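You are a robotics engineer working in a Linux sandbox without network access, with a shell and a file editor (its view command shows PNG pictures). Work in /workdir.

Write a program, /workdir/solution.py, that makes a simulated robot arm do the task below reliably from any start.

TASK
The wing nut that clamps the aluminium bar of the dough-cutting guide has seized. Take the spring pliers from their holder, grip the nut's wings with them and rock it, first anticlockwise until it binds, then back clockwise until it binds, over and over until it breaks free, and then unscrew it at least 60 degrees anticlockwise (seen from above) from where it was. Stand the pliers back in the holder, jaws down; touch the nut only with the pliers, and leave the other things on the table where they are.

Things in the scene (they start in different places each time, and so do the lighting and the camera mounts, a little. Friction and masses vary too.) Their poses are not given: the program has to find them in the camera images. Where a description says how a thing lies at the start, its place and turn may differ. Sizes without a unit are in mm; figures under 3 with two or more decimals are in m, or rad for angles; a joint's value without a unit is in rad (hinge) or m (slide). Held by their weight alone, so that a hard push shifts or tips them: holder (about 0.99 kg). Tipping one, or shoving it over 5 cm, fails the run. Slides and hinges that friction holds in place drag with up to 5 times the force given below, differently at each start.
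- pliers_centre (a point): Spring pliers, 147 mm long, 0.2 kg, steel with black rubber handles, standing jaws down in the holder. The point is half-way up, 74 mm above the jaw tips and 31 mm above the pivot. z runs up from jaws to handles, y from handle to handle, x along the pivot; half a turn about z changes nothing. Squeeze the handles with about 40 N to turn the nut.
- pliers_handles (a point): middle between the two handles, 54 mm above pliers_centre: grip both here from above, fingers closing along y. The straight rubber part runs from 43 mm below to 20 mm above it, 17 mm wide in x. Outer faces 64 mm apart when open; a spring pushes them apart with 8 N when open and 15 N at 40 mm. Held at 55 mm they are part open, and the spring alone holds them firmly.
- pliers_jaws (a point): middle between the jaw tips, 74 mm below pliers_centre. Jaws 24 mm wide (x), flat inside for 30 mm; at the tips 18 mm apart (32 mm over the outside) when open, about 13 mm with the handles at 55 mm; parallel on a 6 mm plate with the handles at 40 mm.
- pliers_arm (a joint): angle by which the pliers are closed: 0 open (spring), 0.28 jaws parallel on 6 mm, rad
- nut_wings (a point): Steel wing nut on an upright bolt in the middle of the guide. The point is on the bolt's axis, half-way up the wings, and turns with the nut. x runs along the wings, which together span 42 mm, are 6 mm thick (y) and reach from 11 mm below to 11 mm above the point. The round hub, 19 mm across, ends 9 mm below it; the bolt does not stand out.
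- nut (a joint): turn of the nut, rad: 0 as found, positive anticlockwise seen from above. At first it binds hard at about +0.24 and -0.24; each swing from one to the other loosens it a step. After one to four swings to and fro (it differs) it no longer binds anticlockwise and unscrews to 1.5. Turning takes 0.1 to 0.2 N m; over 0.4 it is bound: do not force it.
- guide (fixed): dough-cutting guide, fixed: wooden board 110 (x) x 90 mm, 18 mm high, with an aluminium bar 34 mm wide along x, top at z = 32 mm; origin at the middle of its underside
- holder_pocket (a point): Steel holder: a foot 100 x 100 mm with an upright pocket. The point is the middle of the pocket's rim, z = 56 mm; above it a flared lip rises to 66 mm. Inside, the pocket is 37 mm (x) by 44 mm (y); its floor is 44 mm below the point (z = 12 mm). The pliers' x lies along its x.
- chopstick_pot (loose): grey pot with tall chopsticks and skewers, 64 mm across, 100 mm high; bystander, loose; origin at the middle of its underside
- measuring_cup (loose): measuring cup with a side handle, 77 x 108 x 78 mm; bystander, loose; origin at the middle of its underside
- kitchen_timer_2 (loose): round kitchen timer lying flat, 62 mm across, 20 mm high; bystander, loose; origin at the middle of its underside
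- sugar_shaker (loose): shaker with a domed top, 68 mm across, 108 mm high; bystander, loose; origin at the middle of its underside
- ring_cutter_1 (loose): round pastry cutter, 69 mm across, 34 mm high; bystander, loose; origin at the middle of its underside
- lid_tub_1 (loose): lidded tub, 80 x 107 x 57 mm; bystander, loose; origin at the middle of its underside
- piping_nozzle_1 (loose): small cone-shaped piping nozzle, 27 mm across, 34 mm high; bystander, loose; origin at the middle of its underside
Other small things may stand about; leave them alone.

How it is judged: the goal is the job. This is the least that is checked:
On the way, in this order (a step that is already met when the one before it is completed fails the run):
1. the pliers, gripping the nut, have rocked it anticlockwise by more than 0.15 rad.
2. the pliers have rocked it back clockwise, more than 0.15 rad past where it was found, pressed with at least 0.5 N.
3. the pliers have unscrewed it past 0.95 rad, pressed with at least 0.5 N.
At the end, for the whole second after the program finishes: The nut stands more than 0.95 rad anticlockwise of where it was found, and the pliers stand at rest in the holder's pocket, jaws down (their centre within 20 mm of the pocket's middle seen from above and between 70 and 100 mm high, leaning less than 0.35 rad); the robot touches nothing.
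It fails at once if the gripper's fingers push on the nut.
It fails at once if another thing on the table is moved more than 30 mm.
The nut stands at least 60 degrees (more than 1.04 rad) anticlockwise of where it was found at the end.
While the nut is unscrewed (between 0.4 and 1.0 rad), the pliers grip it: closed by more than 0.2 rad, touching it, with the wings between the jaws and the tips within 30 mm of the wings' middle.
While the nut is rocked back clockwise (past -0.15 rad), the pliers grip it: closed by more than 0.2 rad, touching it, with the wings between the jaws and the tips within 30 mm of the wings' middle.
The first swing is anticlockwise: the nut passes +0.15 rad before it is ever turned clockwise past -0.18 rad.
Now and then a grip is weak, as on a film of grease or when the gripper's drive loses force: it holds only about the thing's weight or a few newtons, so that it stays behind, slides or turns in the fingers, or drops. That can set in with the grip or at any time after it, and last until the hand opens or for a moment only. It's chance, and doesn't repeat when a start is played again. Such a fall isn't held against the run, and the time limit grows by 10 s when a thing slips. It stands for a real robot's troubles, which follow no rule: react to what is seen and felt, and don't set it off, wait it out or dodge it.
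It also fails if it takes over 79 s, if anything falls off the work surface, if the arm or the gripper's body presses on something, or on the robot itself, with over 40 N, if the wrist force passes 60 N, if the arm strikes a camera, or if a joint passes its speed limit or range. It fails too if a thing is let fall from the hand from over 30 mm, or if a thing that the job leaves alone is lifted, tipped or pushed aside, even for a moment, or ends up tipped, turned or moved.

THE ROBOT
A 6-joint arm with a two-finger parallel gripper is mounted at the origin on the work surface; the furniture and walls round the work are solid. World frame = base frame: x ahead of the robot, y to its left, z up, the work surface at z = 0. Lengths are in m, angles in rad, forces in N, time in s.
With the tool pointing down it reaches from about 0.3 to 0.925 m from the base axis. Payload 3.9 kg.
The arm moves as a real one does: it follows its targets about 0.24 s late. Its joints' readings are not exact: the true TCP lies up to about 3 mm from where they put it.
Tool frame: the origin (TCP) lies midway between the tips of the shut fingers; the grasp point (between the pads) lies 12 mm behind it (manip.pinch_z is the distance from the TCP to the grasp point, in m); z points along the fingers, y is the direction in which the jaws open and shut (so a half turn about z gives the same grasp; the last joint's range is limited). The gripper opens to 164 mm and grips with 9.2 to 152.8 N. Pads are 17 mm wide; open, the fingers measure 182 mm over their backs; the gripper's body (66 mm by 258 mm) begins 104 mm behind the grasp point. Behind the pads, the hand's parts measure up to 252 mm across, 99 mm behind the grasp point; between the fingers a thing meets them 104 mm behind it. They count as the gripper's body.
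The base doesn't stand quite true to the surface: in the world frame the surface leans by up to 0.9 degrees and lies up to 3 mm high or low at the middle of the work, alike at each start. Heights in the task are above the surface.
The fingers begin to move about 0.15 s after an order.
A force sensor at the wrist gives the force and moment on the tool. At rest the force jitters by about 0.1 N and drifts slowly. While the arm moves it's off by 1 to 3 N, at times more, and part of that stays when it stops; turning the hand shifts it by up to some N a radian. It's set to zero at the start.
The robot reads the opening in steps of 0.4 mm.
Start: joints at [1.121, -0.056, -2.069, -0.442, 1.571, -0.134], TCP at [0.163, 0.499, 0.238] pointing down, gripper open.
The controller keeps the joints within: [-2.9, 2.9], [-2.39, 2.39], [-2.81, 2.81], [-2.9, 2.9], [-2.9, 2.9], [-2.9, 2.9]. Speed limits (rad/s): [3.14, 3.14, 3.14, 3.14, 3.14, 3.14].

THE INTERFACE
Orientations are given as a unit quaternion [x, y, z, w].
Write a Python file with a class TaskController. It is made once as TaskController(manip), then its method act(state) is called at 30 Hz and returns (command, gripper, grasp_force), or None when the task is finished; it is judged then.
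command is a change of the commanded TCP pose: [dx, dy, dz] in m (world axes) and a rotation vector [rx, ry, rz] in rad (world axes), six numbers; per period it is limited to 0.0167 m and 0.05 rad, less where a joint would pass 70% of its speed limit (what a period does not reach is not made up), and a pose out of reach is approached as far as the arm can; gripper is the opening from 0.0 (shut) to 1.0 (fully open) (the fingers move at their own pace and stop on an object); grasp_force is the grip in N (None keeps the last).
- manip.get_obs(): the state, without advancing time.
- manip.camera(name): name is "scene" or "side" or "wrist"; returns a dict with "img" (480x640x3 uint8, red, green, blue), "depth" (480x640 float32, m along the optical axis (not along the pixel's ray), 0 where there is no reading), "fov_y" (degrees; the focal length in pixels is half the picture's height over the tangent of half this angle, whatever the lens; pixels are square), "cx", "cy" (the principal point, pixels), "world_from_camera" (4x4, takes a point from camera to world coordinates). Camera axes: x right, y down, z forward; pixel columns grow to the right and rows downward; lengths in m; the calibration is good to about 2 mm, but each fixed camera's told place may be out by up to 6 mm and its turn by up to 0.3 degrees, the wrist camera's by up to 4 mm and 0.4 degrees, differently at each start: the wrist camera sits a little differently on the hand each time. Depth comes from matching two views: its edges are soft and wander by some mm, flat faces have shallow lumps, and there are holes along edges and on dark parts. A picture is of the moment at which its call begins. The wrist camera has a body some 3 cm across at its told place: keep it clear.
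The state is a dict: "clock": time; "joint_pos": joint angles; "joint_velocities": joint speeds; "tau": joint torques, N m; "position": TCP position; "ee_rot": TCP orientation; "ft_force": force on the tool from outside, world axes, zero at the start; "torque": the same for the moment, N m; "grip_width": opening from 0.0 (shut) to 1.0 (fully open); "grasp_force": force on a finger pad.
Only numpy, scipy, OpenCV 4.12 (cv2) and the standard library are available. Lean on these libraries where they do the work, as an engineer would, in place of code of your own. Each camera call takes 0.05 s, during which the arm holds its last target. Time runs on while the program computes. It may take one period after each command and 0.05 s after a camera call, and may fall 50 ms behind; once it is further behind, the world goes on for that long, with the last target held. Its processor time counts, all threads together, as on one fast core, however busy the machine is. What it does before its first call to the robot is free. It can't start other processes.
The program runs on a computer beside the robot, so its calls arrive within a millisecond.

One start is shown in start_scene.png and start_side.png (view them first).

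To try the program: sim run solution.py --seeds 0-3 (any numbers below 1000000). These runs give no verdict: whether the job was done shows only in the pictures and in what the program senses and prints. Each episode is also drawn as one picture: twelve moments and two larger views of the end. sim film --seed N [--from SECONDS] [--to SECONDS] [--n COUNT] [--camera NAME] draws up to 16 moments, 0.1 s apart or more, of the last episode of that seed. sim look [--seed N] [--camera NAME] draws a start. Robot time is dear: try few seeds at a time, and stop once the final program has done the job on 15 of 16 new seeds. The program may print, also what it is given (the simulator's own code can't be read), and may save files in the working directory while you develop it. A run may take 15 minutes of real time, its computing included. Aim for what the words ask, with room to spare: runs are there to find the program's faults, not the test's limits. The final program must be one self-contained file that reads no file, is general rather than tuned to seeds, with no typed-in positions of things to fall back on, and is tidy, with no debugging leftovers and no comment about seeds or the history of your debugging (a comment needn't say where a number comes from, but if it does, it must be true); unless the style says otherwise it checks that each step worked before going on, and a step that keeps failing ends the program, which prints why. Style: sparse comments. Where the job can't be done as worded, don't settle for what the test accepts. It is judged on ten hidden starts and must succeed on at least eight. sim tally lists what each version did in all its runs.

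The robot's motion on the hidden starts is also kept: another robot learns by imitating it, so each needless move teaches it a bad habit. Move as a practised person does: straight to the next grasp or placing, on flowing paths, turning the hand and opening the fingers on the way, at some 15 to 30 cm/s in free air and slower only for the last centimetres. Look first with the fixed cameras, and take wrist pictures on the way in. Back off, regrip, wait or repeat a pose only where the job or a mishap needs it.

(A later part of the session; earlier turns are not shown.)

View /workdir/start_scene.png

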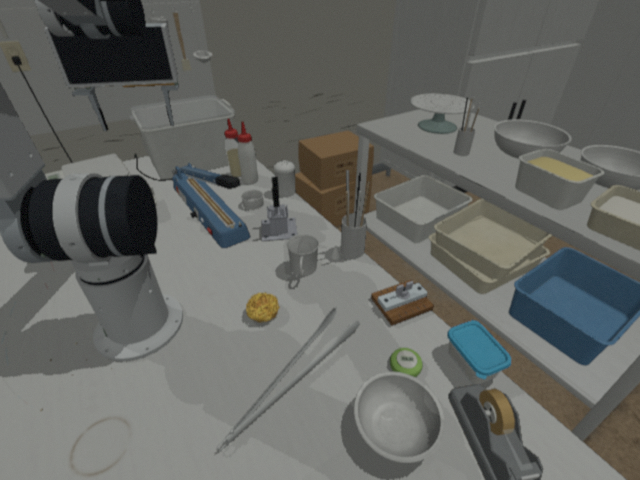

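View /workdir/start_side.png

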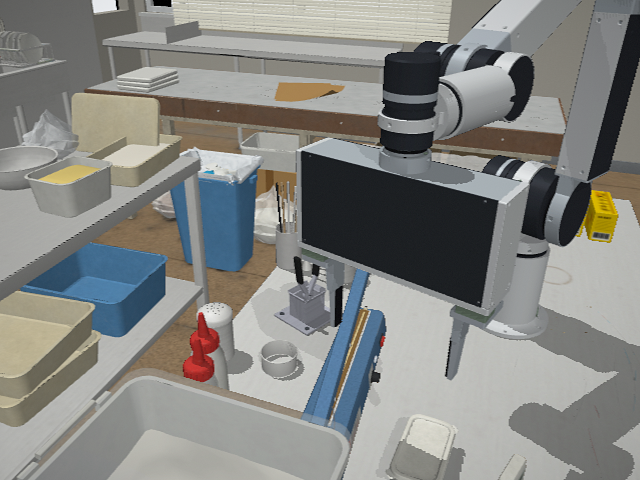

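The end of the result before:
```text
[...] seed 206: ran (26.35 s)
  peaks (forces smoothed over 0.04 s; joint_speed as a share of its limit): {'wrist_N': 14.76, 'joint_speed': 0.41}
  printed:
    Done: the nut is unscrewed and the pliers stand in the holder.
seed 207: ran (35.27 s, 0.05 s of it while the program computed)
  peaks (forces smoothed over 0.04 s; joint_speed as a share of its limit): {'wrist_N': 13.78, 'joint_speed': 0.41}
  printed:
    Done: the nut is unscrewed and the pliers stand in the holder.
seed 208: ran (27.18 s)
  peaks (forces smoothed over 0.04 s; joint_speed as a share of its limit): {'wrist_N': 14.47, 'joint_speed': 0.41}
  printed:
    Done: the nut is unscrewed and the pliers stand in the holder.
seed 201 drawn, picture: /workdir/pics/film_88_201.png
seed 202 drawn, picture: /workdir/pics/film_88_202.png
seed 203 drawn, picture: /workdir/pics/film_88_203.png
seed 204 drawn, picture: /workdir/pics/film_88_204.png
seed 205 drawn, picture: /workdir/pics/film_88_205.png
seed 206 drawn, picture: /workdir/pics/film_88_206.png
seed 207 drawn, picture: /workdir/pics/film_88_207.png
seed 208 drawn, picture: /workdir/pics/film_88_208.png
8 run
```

```bash
cd /workdir; sim run solution.py --seeds 209-216; sed -n 322,525p solution.py
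```

View /workdir/pics/film_88_202.png

```text
seed 209: ran (33.7 s)
  peaks (forces smoothed over 0.04 s; joint_speed as a share of its limit): {'wrist_N': 14.15, 'joint_speed': 0.55}
  printed:
    Done: the nut is unscrewed and the pliers stand in the holder.
seed 210: ran (33.22 s)
  peaks (forces smoothed over 0.04 s; joint_speed as a share of its limit): {'wrist_N': 13.29, 'joint_speed': 0.48}
  printed:
    Done: the nut is unscrewed and the pliers stand in the holder.
seed 211: ran (31.98 s)
  peaks (forces smoothed over 0.04 s; joint_speed as a share of its limit): {'wrist_N': 14.3, 'joint_speed': 0.4}
  printed:
    Done: the nut is unscrewed and the pliers stand in the holder.
seed 212: ran (26.15 s)
  peaks (forces smoothed over 0.04 s; joint_speed as a share of its limit): {'wrist_N': 13.94, 'joint_speed': 0.55}
  printed:
    Done: the nut is unscrewed and the pliers stand in the holder.
seed 213: ran (34.98 s)
  peaks (forces smoothed over 0.04 s; joint_speed as a share of its limit): {'wrist_N': 14.21, 'joint_speed': 0.41}
  printed:
    Done: the nut is unscrewed and the pliers stand in the holder.
seed 214: ran (33.58 s)
  peaks (forces smoothed over 0.04 s; joint_speed as a share of its limit): {'wrist_N': 14.62, 'joint_speed': 0.55}
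  printed:
    Done: the nut is unscrewed and the pliers stand in the holder.
seed 215: ran (26.85 s)
  peaks (forces smoothed over 0.04 s; joint_speed as a share of its limit): {'wrist_N': 13.45, 'joint_speed': 0.41}
  printed:
    Done: the nut is unscrewed and the pliers stand in the holder.
seed 216: ran (54.0 s)
  peaks (forces smoothed over 0.04 s; joint_speed as a share of its limit): {'wrist_N': 13.83, 'joint_speed': 0.41}
  printed:
    Done: the nut is unscrewed and the pliers stand in the holder.
seed 209 drawn, picture: /workdir/pics/film_96_209.png
seed 210 drawn, picture: /workdir/pics/film_96_210.png
seed 211 drawn, picture: /workdir/pics/film_96_211.png
seed 212 drawn, picture: /workdir/pics/film_96_212.png
seed 213 drawn, picture: /workdir/pics/film_96_213.png
seed 214 drawn, picture: /workdir/pics/film_96_214.png
seed 215 drawn, picture: /workdir/pics/film_96_215.png
seed 216 drawn, picture: /workdir/pics/film_96_216.png
8 run
        track = start + u * (end - start) + 4 * u * (1 - u) * bow * across
        room = np.linalg.norm(track[:, None] - tall, axis=2).min(1, initial=1)
        if room.min() > min(0.08, room[0] - 0.004, room[-1] - 0.004):
            return track, CARRY_HEIGHT
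    return np.array([start, end]), FREE_HEIGHT


def grip_yaws(yaw, place, sweep=(0,)):
    """The yaws, half a turn apart, that leave the last joint room for the sweep."""
    options = wrap(yaw) + np.pi * np.arange(-2, 3)
    return options[abs(options[:, None] + sweep - np.arctan2(place[1], place[0])).max(1) < 2.6]


def nearest(options, value):
    return options[np.argmin(abs(options - value))]


def resampled(points):
    s = np.r_[0, np.cumsum(np.linalg.norm(np.diff(points, axis=0), axis=1) + 1e-9)]
    even = np.linspace(0, s[-1], max(int(s[-1] / 0.002), 8))
    return np.stack([np.interp(even, s, c) for c in points.T], 1), even


def trajectory(start, via, end, rounding, straight_out, slow_in):
    """Times along the rounded path, and for each the pose, the distance to go and the share of the turn made."""
    path, s = resampled(np.array([start[:3], *via, end[:3]]))
    if len(via):
        sigma = rounding / s[1]
        pad = int(4 * sigma) + 1
        path = ndimage.gaussian_filter1d(np.pad(path, ((pad, pad), (0, 0)), "reflect", reflect_type="odd"), sigma, 0)
        path, s = resampled(path[pad:-pad])
    begin, finish = min(straight_out, 0.3 * s[-1]), max(s[-1] - slow_in - 0.03, 0.6 * s[-1])
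    share = smoothstep((s - begin) / (finish - begin))
    yaw = start[3] + (end[3] - start[3]) * share
    bend = np.linalg.norm(np.gradient(np.gradient(path, s, axis=0), s, axis=0), axis=1)
    v = np.minimum(np.sqrt(1.2 / (bend + 1e-6)), 1.2 / (abs(np.gradient(yaw, s)) + 1e-6))
    v = np.minimum(v, np.where(s > s[-1] - slow_in, SLOW, SPEED))
    v[0] = v[-1] = 0
    v = np.sqrt(np.min(v ** 2 + 2 * ACCELERATION * abs(s[:, None] - s), axis=1))
    return np.r_[0, np.cumsum(2 * s[1] / (v[1:] + v[:-1]))], np.c_[path, yaw, s[-1] - s, share]


class Fixture:
    """The guide or the holder: spotted from afar, then placed exactly by its screws."""

    def __init__(self, name, screws, pose):
        if pose is None:
            raise Failure(f"the {name} was not found")
        self.name, self.screws, self.pose = name, screws, pose
        self.floor, self.exact = 0.0, False

    def refine(self, view, second_best=None):
        floor = floor_height(view, self.pose)
        if floor is None:
            return
        pose = fit_screws(view, self.screws, self.pose, floor)
        if pose is None and second_best:
            pose = second_best(view, self.pose, floor)
        if pose is not None:
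            self.pose, self.floor, self.exact = pose, floor, True

    def point(self, height):
        return np.r_[self.pose[:2], self.floor + height]


class TaskController:
    def __init__(self, manip):
        self.manip = manip
        self.script = self.run()
        self.opening = STROKE
        self.looked_at = -1.0
        self.holding = self.seated = self.rocked = self.centred = self.unscrewed = False
        self.zero = None
        self.drags = []

    def act(self, state):
        self.state = state
        self.clock, self.width = state["clock"], state["grip_width"] * STROKE
        self.tool = np.eye(4)
        self.tool[:3, :3] = Rotation.from_quat(state["ee_rot"]).as_matrix()
        self.tool[:3, 3] = state["position"]
        joints = state["joint_pos"][0] - state["joint_pos"][5]
        yaw = joints + wrap(np.arctan2(self.tool[1, 0], self.tool[0, 0]) - joints, 2 * np.pi)
        self.pose = np.r_[state["position"], yaw]
        return next(self.script, None)

    def run(self):
        self.target = self.pose.copy()
        try:
            self.survey()
            for _ in range(MISHAPS):
                try:
                    yield from self.job()
                    print("Done: the nut is unscrewed and the pliers stand in the holder.")
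                    return
                except Mishap as why:
                    print(f"At {self.clock:.1f} s: {why}.")
                    yield from self.halt()
            raise Failure("too many mishaps")
        except Failure as why:
            print(f"Stopped: {why}.")

    def job(self):
        """Do the job, or go on with it after a mishap, starting with a fresh grip."""
        if self.holding:
            yield from self.stand_on_nut() if self.seated else self.put_back()
        while not (self.unscrewed and self.stand is self.holder):
            if self.clock > LAST_SWING_AT and self.stand is self.holder:
                yield from self.withdraw()
                raise Failure("the nut did not come free in time")
            yield from self.fetch()
            if not self.unscrewed:
                if not self.seated:
                    yield from self.seat_on_nut()
                yield from self.work_nut()
            yield from self.put_back()
        yield from self.withdraw()

    # Motion

    def step(self, target):
        move = target - self.target
        # Stay inside the controller's limits per period, or the commanded pose would be lost track of.
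        length, turn = np.linalg.norm(move[:3]), abs(move[3])
        move /= max(1, length / 0.015, turn / 0.048, (turn + length / np.hypot(*self.pose[:2])) / 0.062)
        self.target = self.target + move
        return np.r_[move[:3], 0, 0, move[3]], self.opening / STROKE, GRIP_FORCE

    def wait(self, seconds, until=lambda: False):
        end = self.clock + seconds
        while not until() and self.clock < end:
            yield self.step(self.target)
        return until()

    def halt(self):
        here = self.pose.copy()
        while abs(here - self.target).max() > 1e-6:
            yield self.step(here)

    def glide(self, goal, via=(), rounding=0.025, straight_out=0.0, slow_in=0.0, play=0.004, watch=None):
        """Follow a smooth path to goal(), which may move on the way. The slow last part is entered
        only when the hand is lined up to within `play`, and ends early on contact: returns False then."""
        planned = goal()
        times, table = trajectory(self.target, via, planned, rounding, straight_out, slow_in)
        gated = slow_in and table[0, 4] > slow_in + 0.03
        t, rate, shift, to_go = 0.0, 1.0, np.zeros(4), table[0, 4]
        last, deadline, loads = self.clock - PERIOD, self.clock + times[-1] + 3, []
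        while t < times[-1] or abs(self.pose[2] - self.target[2]) > 0.005:
            if self.clock > deadline:
                raise Mishap("the hand did not get where it should")
            if watch:
                watch()
            end, load = goal(), self.state["ft_force"][2]
            lined_up = (np.linalg.norm(end[:2] - self.pose[:2]) < play and abs(end[3] - self.pose[3]) < 0.04
                        and (self.holding or self.width > self.opening - 0.004))
            rate += 0.5 * (float(lined_up or not gated or not 0.01 < to_go < slow_in - 0.008) - rate)
            if rate > 0.1:
                moved_at = self.clock
            elif self.clock > moved_at + 0.5:
                self.target, moved_at = self.pose.copy(), self.clock
            if to_go >= slow_in or not loads:
                loads.append(load)
            elif load > np.median(loads[-15:]) + 8:
                yield from self.halt()
                return False
            t += rate * min(self.clock - last, 0.06)
            last = self.clock
            *pose, to_go, share = (np.interp(t, times, column) for column in table.T)
            shift += 0.25 * ((end - planned) * share - shift)
            yield self.step(pose + shift)
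        return True

    def nudge(self, offset):
        end = self.target + [*offset, 0]
        yield from self.glide(lambda: end)

    def distance(self, fixture):
        return np.linalg.norm(self.pose[:2] - fixture.pose[:2])

    def tips_at(self, point, yaw):
        """The hand's pose that brings the jaw tips to a point."""
        return np.r_[point - Rotation.from_rotvec([0, 0, yaw]).apply(self.jaws * [1, -1, -1]), yaw]

    def tips(self):
        return self.pose[:3] - self.tips_at(np.zeros(3), self.pose[3])[:3]

    # Seeing

    def survey(self):
        view = levelled(self.manip.camera("scene"))
        cloud = view.cloud()
        self.guide = Fixture("guide", GUIDE_SCREWS, spot_guide(view, cloud))
        self.holder = Fixture("holder", HOLDER_SCREWS, spot_holder(view, cloud))
        self.obstacles = spot_obstacles(view, cloud, (self.guide.pose, self.holder.pose))
        self.stand, self.wings, self.handles = self.holder, [], []
        shot = self.manip.camera("wrist")
        self.camera = np.linalg.inv(self.tool) @ shot["world_from_camera"]
        self.mount = mount_error(View(shot, self.camera), self.width)

    def in_sight(self, fixture):
        x, y, z, _ = np.linalg.solve(self.tool @ self.camera, np.r_[fixture.point(0.04), 1])
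        return abs(x / z) < 0.5 and -0.35 < y / z < 0.05

    def look(self):
```

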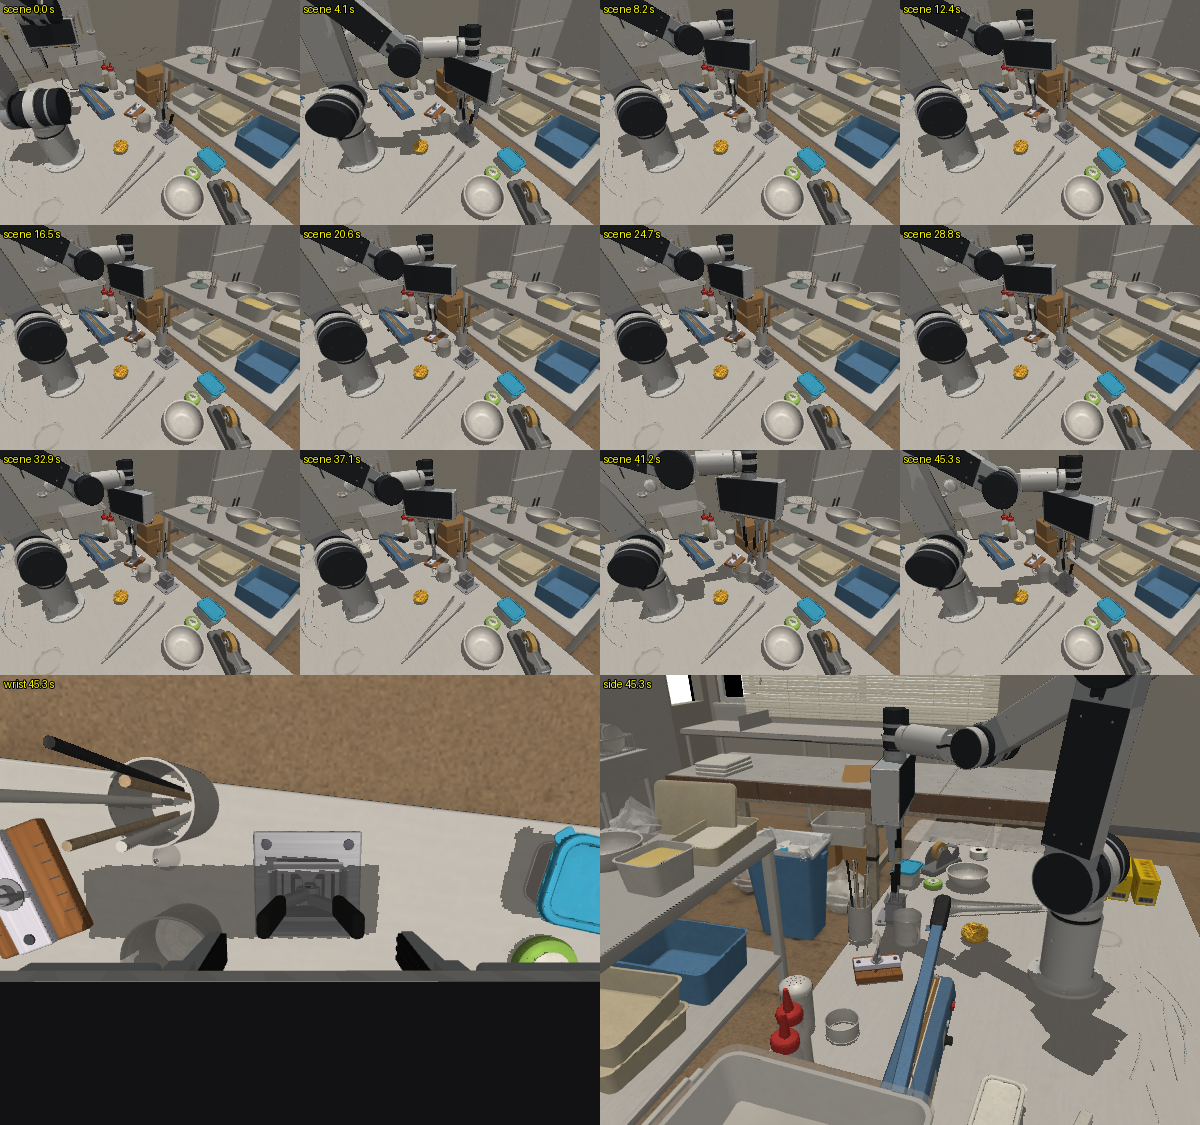

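```bash
cd /workdir; python3 - <<'E'
import cv2,glob,numpy as np
fs=[f'pics/film_88_{s}.png' for s in range(201,209)]+[f'pics/film_96_{s}.png' for s in range(209,217)]
W=[];S=[]
for f in fs:
    im=cv2.imread(f); w=cv2.resize(im[675:1000,:600],(450,244),interpolation=cv2.INTER_AREA); s=im[675+170:675+420,600+110:600+500].copy()
    for x in (w,s): cv2.putText(x,f[-7:-4],(5,40),0,0.7,(0,0,255),2)
    W.append(w);S.append(s)
for n,L in (('endw',W),('ends',S)):
    cv2.imwrite(f'pics/{n}.png',np.vstack([np.hstack(L[i:i+4]) for i in range(0,16,4)]))
E
sim tally | tail -30; python3 -m pyflakes solution.py 2>&1 | head; grep -n -i "seed\|debug" solution.py
```

View /workdir/pics/endw.png

View /workdir/pics/ends.png

```text
versions 1-15: 47 runs
version 16, dev/build.py: 8 runs, on seeds 7-14; peak wrist force 19 N, highest fall 1 mm, largest shift of a thing to be left alone 0 mm
version 17, dev/build.py: 3 runs, on seeds 8-10; peak wrist force 15 N, highest fall 2 mm, largest shift of a thing to be left alone 0 mm
version 18, dev/build.py: 2 runs, on seeds 7,9; peak wrist force 14 N, highest fall 4 mm, largest shift of a thing to be left alone 0 mm
version 19, dev/build.py: 1 runs, on seeds 12; peak wrist force 18 N, highest fall 0 mm, largest shift of a thing to be left alone 0 mm
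version 20, dev/build.py: 2 runs, on seeds 7,9; peak wrist force 26 N, highest fall 12 mm, largest shift of a thing to be left alone 0 mm
version 21, dev/build.py: 2 runs, on seeds 7,9; peak wrist force 18 N, highest fall 8 mm, largest shift of a thing to be left alone 0 mm
version 22, dev/build.py: 3 runs, on seeds 15-17; peak wrist force 15 N, highest fall 0 mm, largest shift of a thing to be left alone 0 mm
version 23, solution.py: 8 runs, on seeds 101-108; peak wrist force 14 N, highest fall 1 mm, largest shift of a thing to be left alone 0 mm
version 24, dev/build.py: 1 runs, on seeds 106; peak wrist force 14 N, highest fall 0 mm, largest shift of a thing to be left alone 0 mm
version 25, dev/build.py: 1 runs, on seeds 106; peak wrist force 14 N, highest fall 0 mm, largest shift of a thing to be left alone 0 mm
version 26, dev/build.py: 2 runs, on seeds 7,15; peak wrist force 16 N, highest fall 0 mm, largest shift of a thing to be left alone 0 mm
version 27, solution.py as it stands: 16 runs, on seeds 201-216; peak wrist force 15 N, highest fall 1 mm, largest shift of a thing to be left alone 0 mm
```

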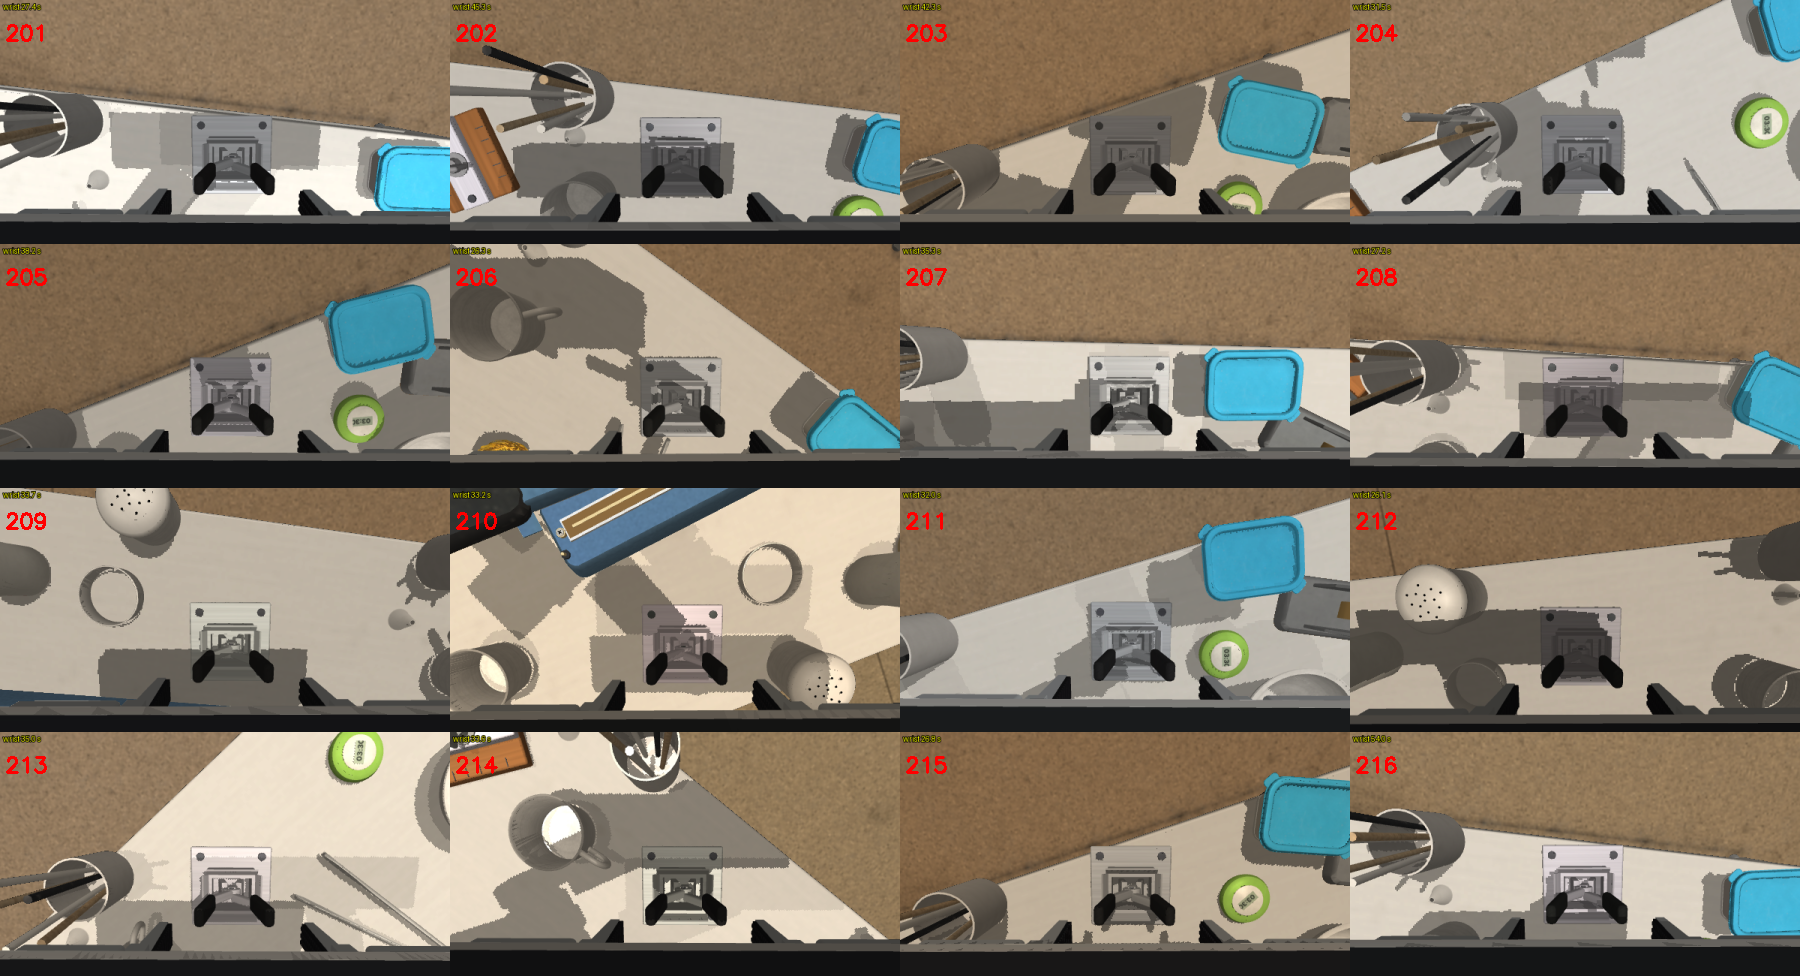

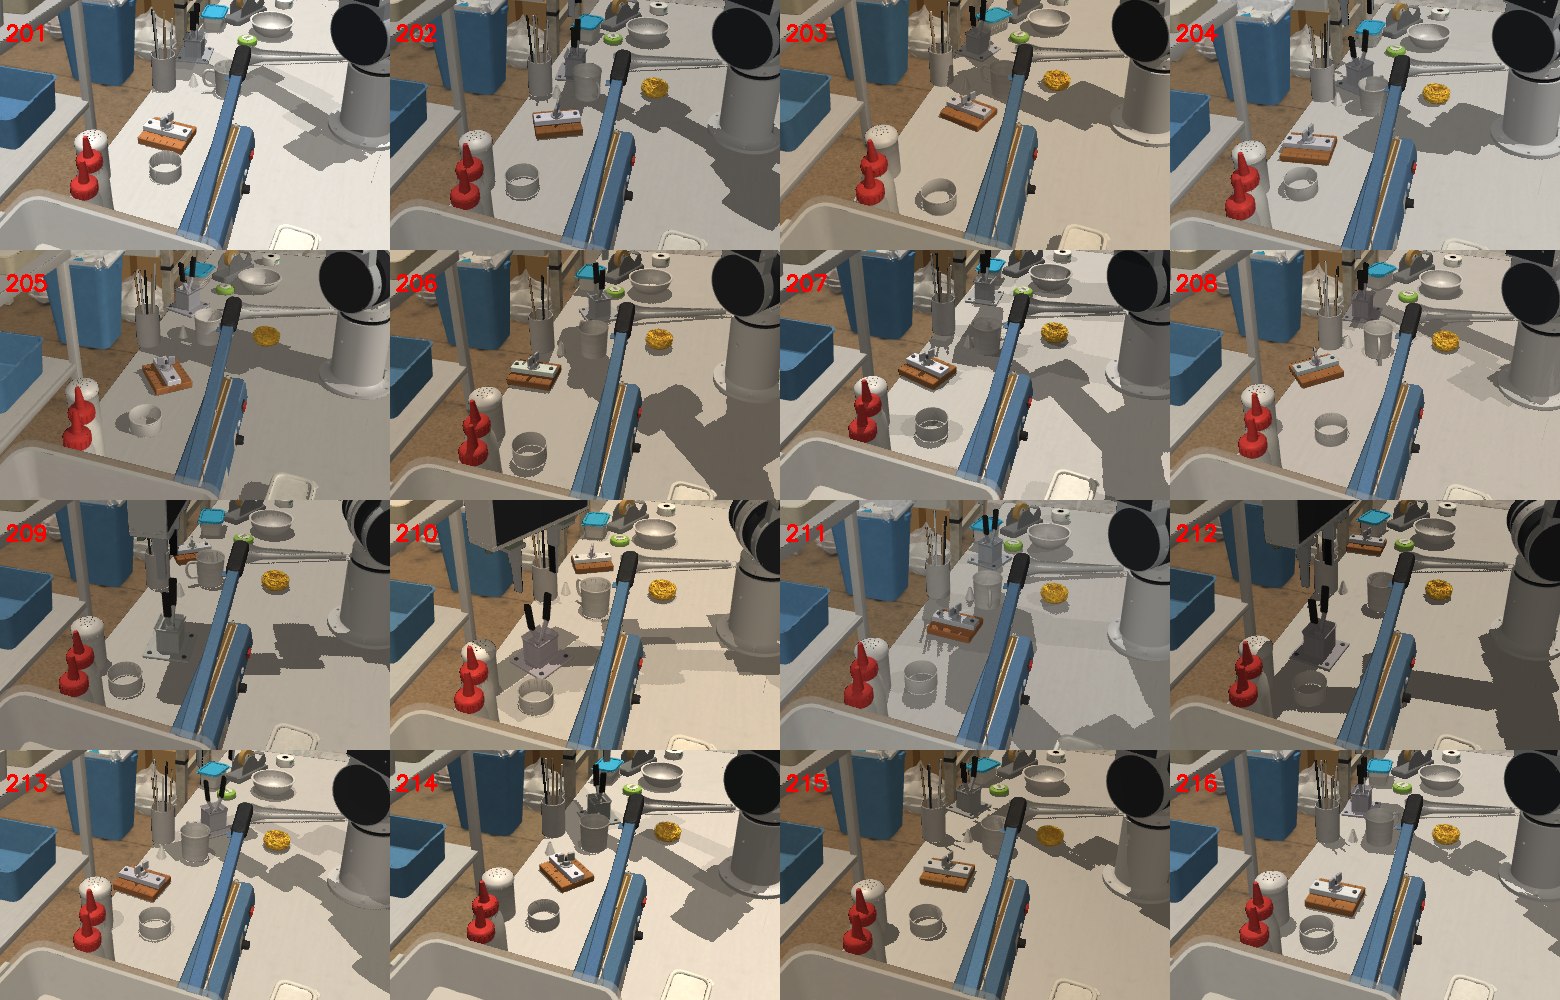

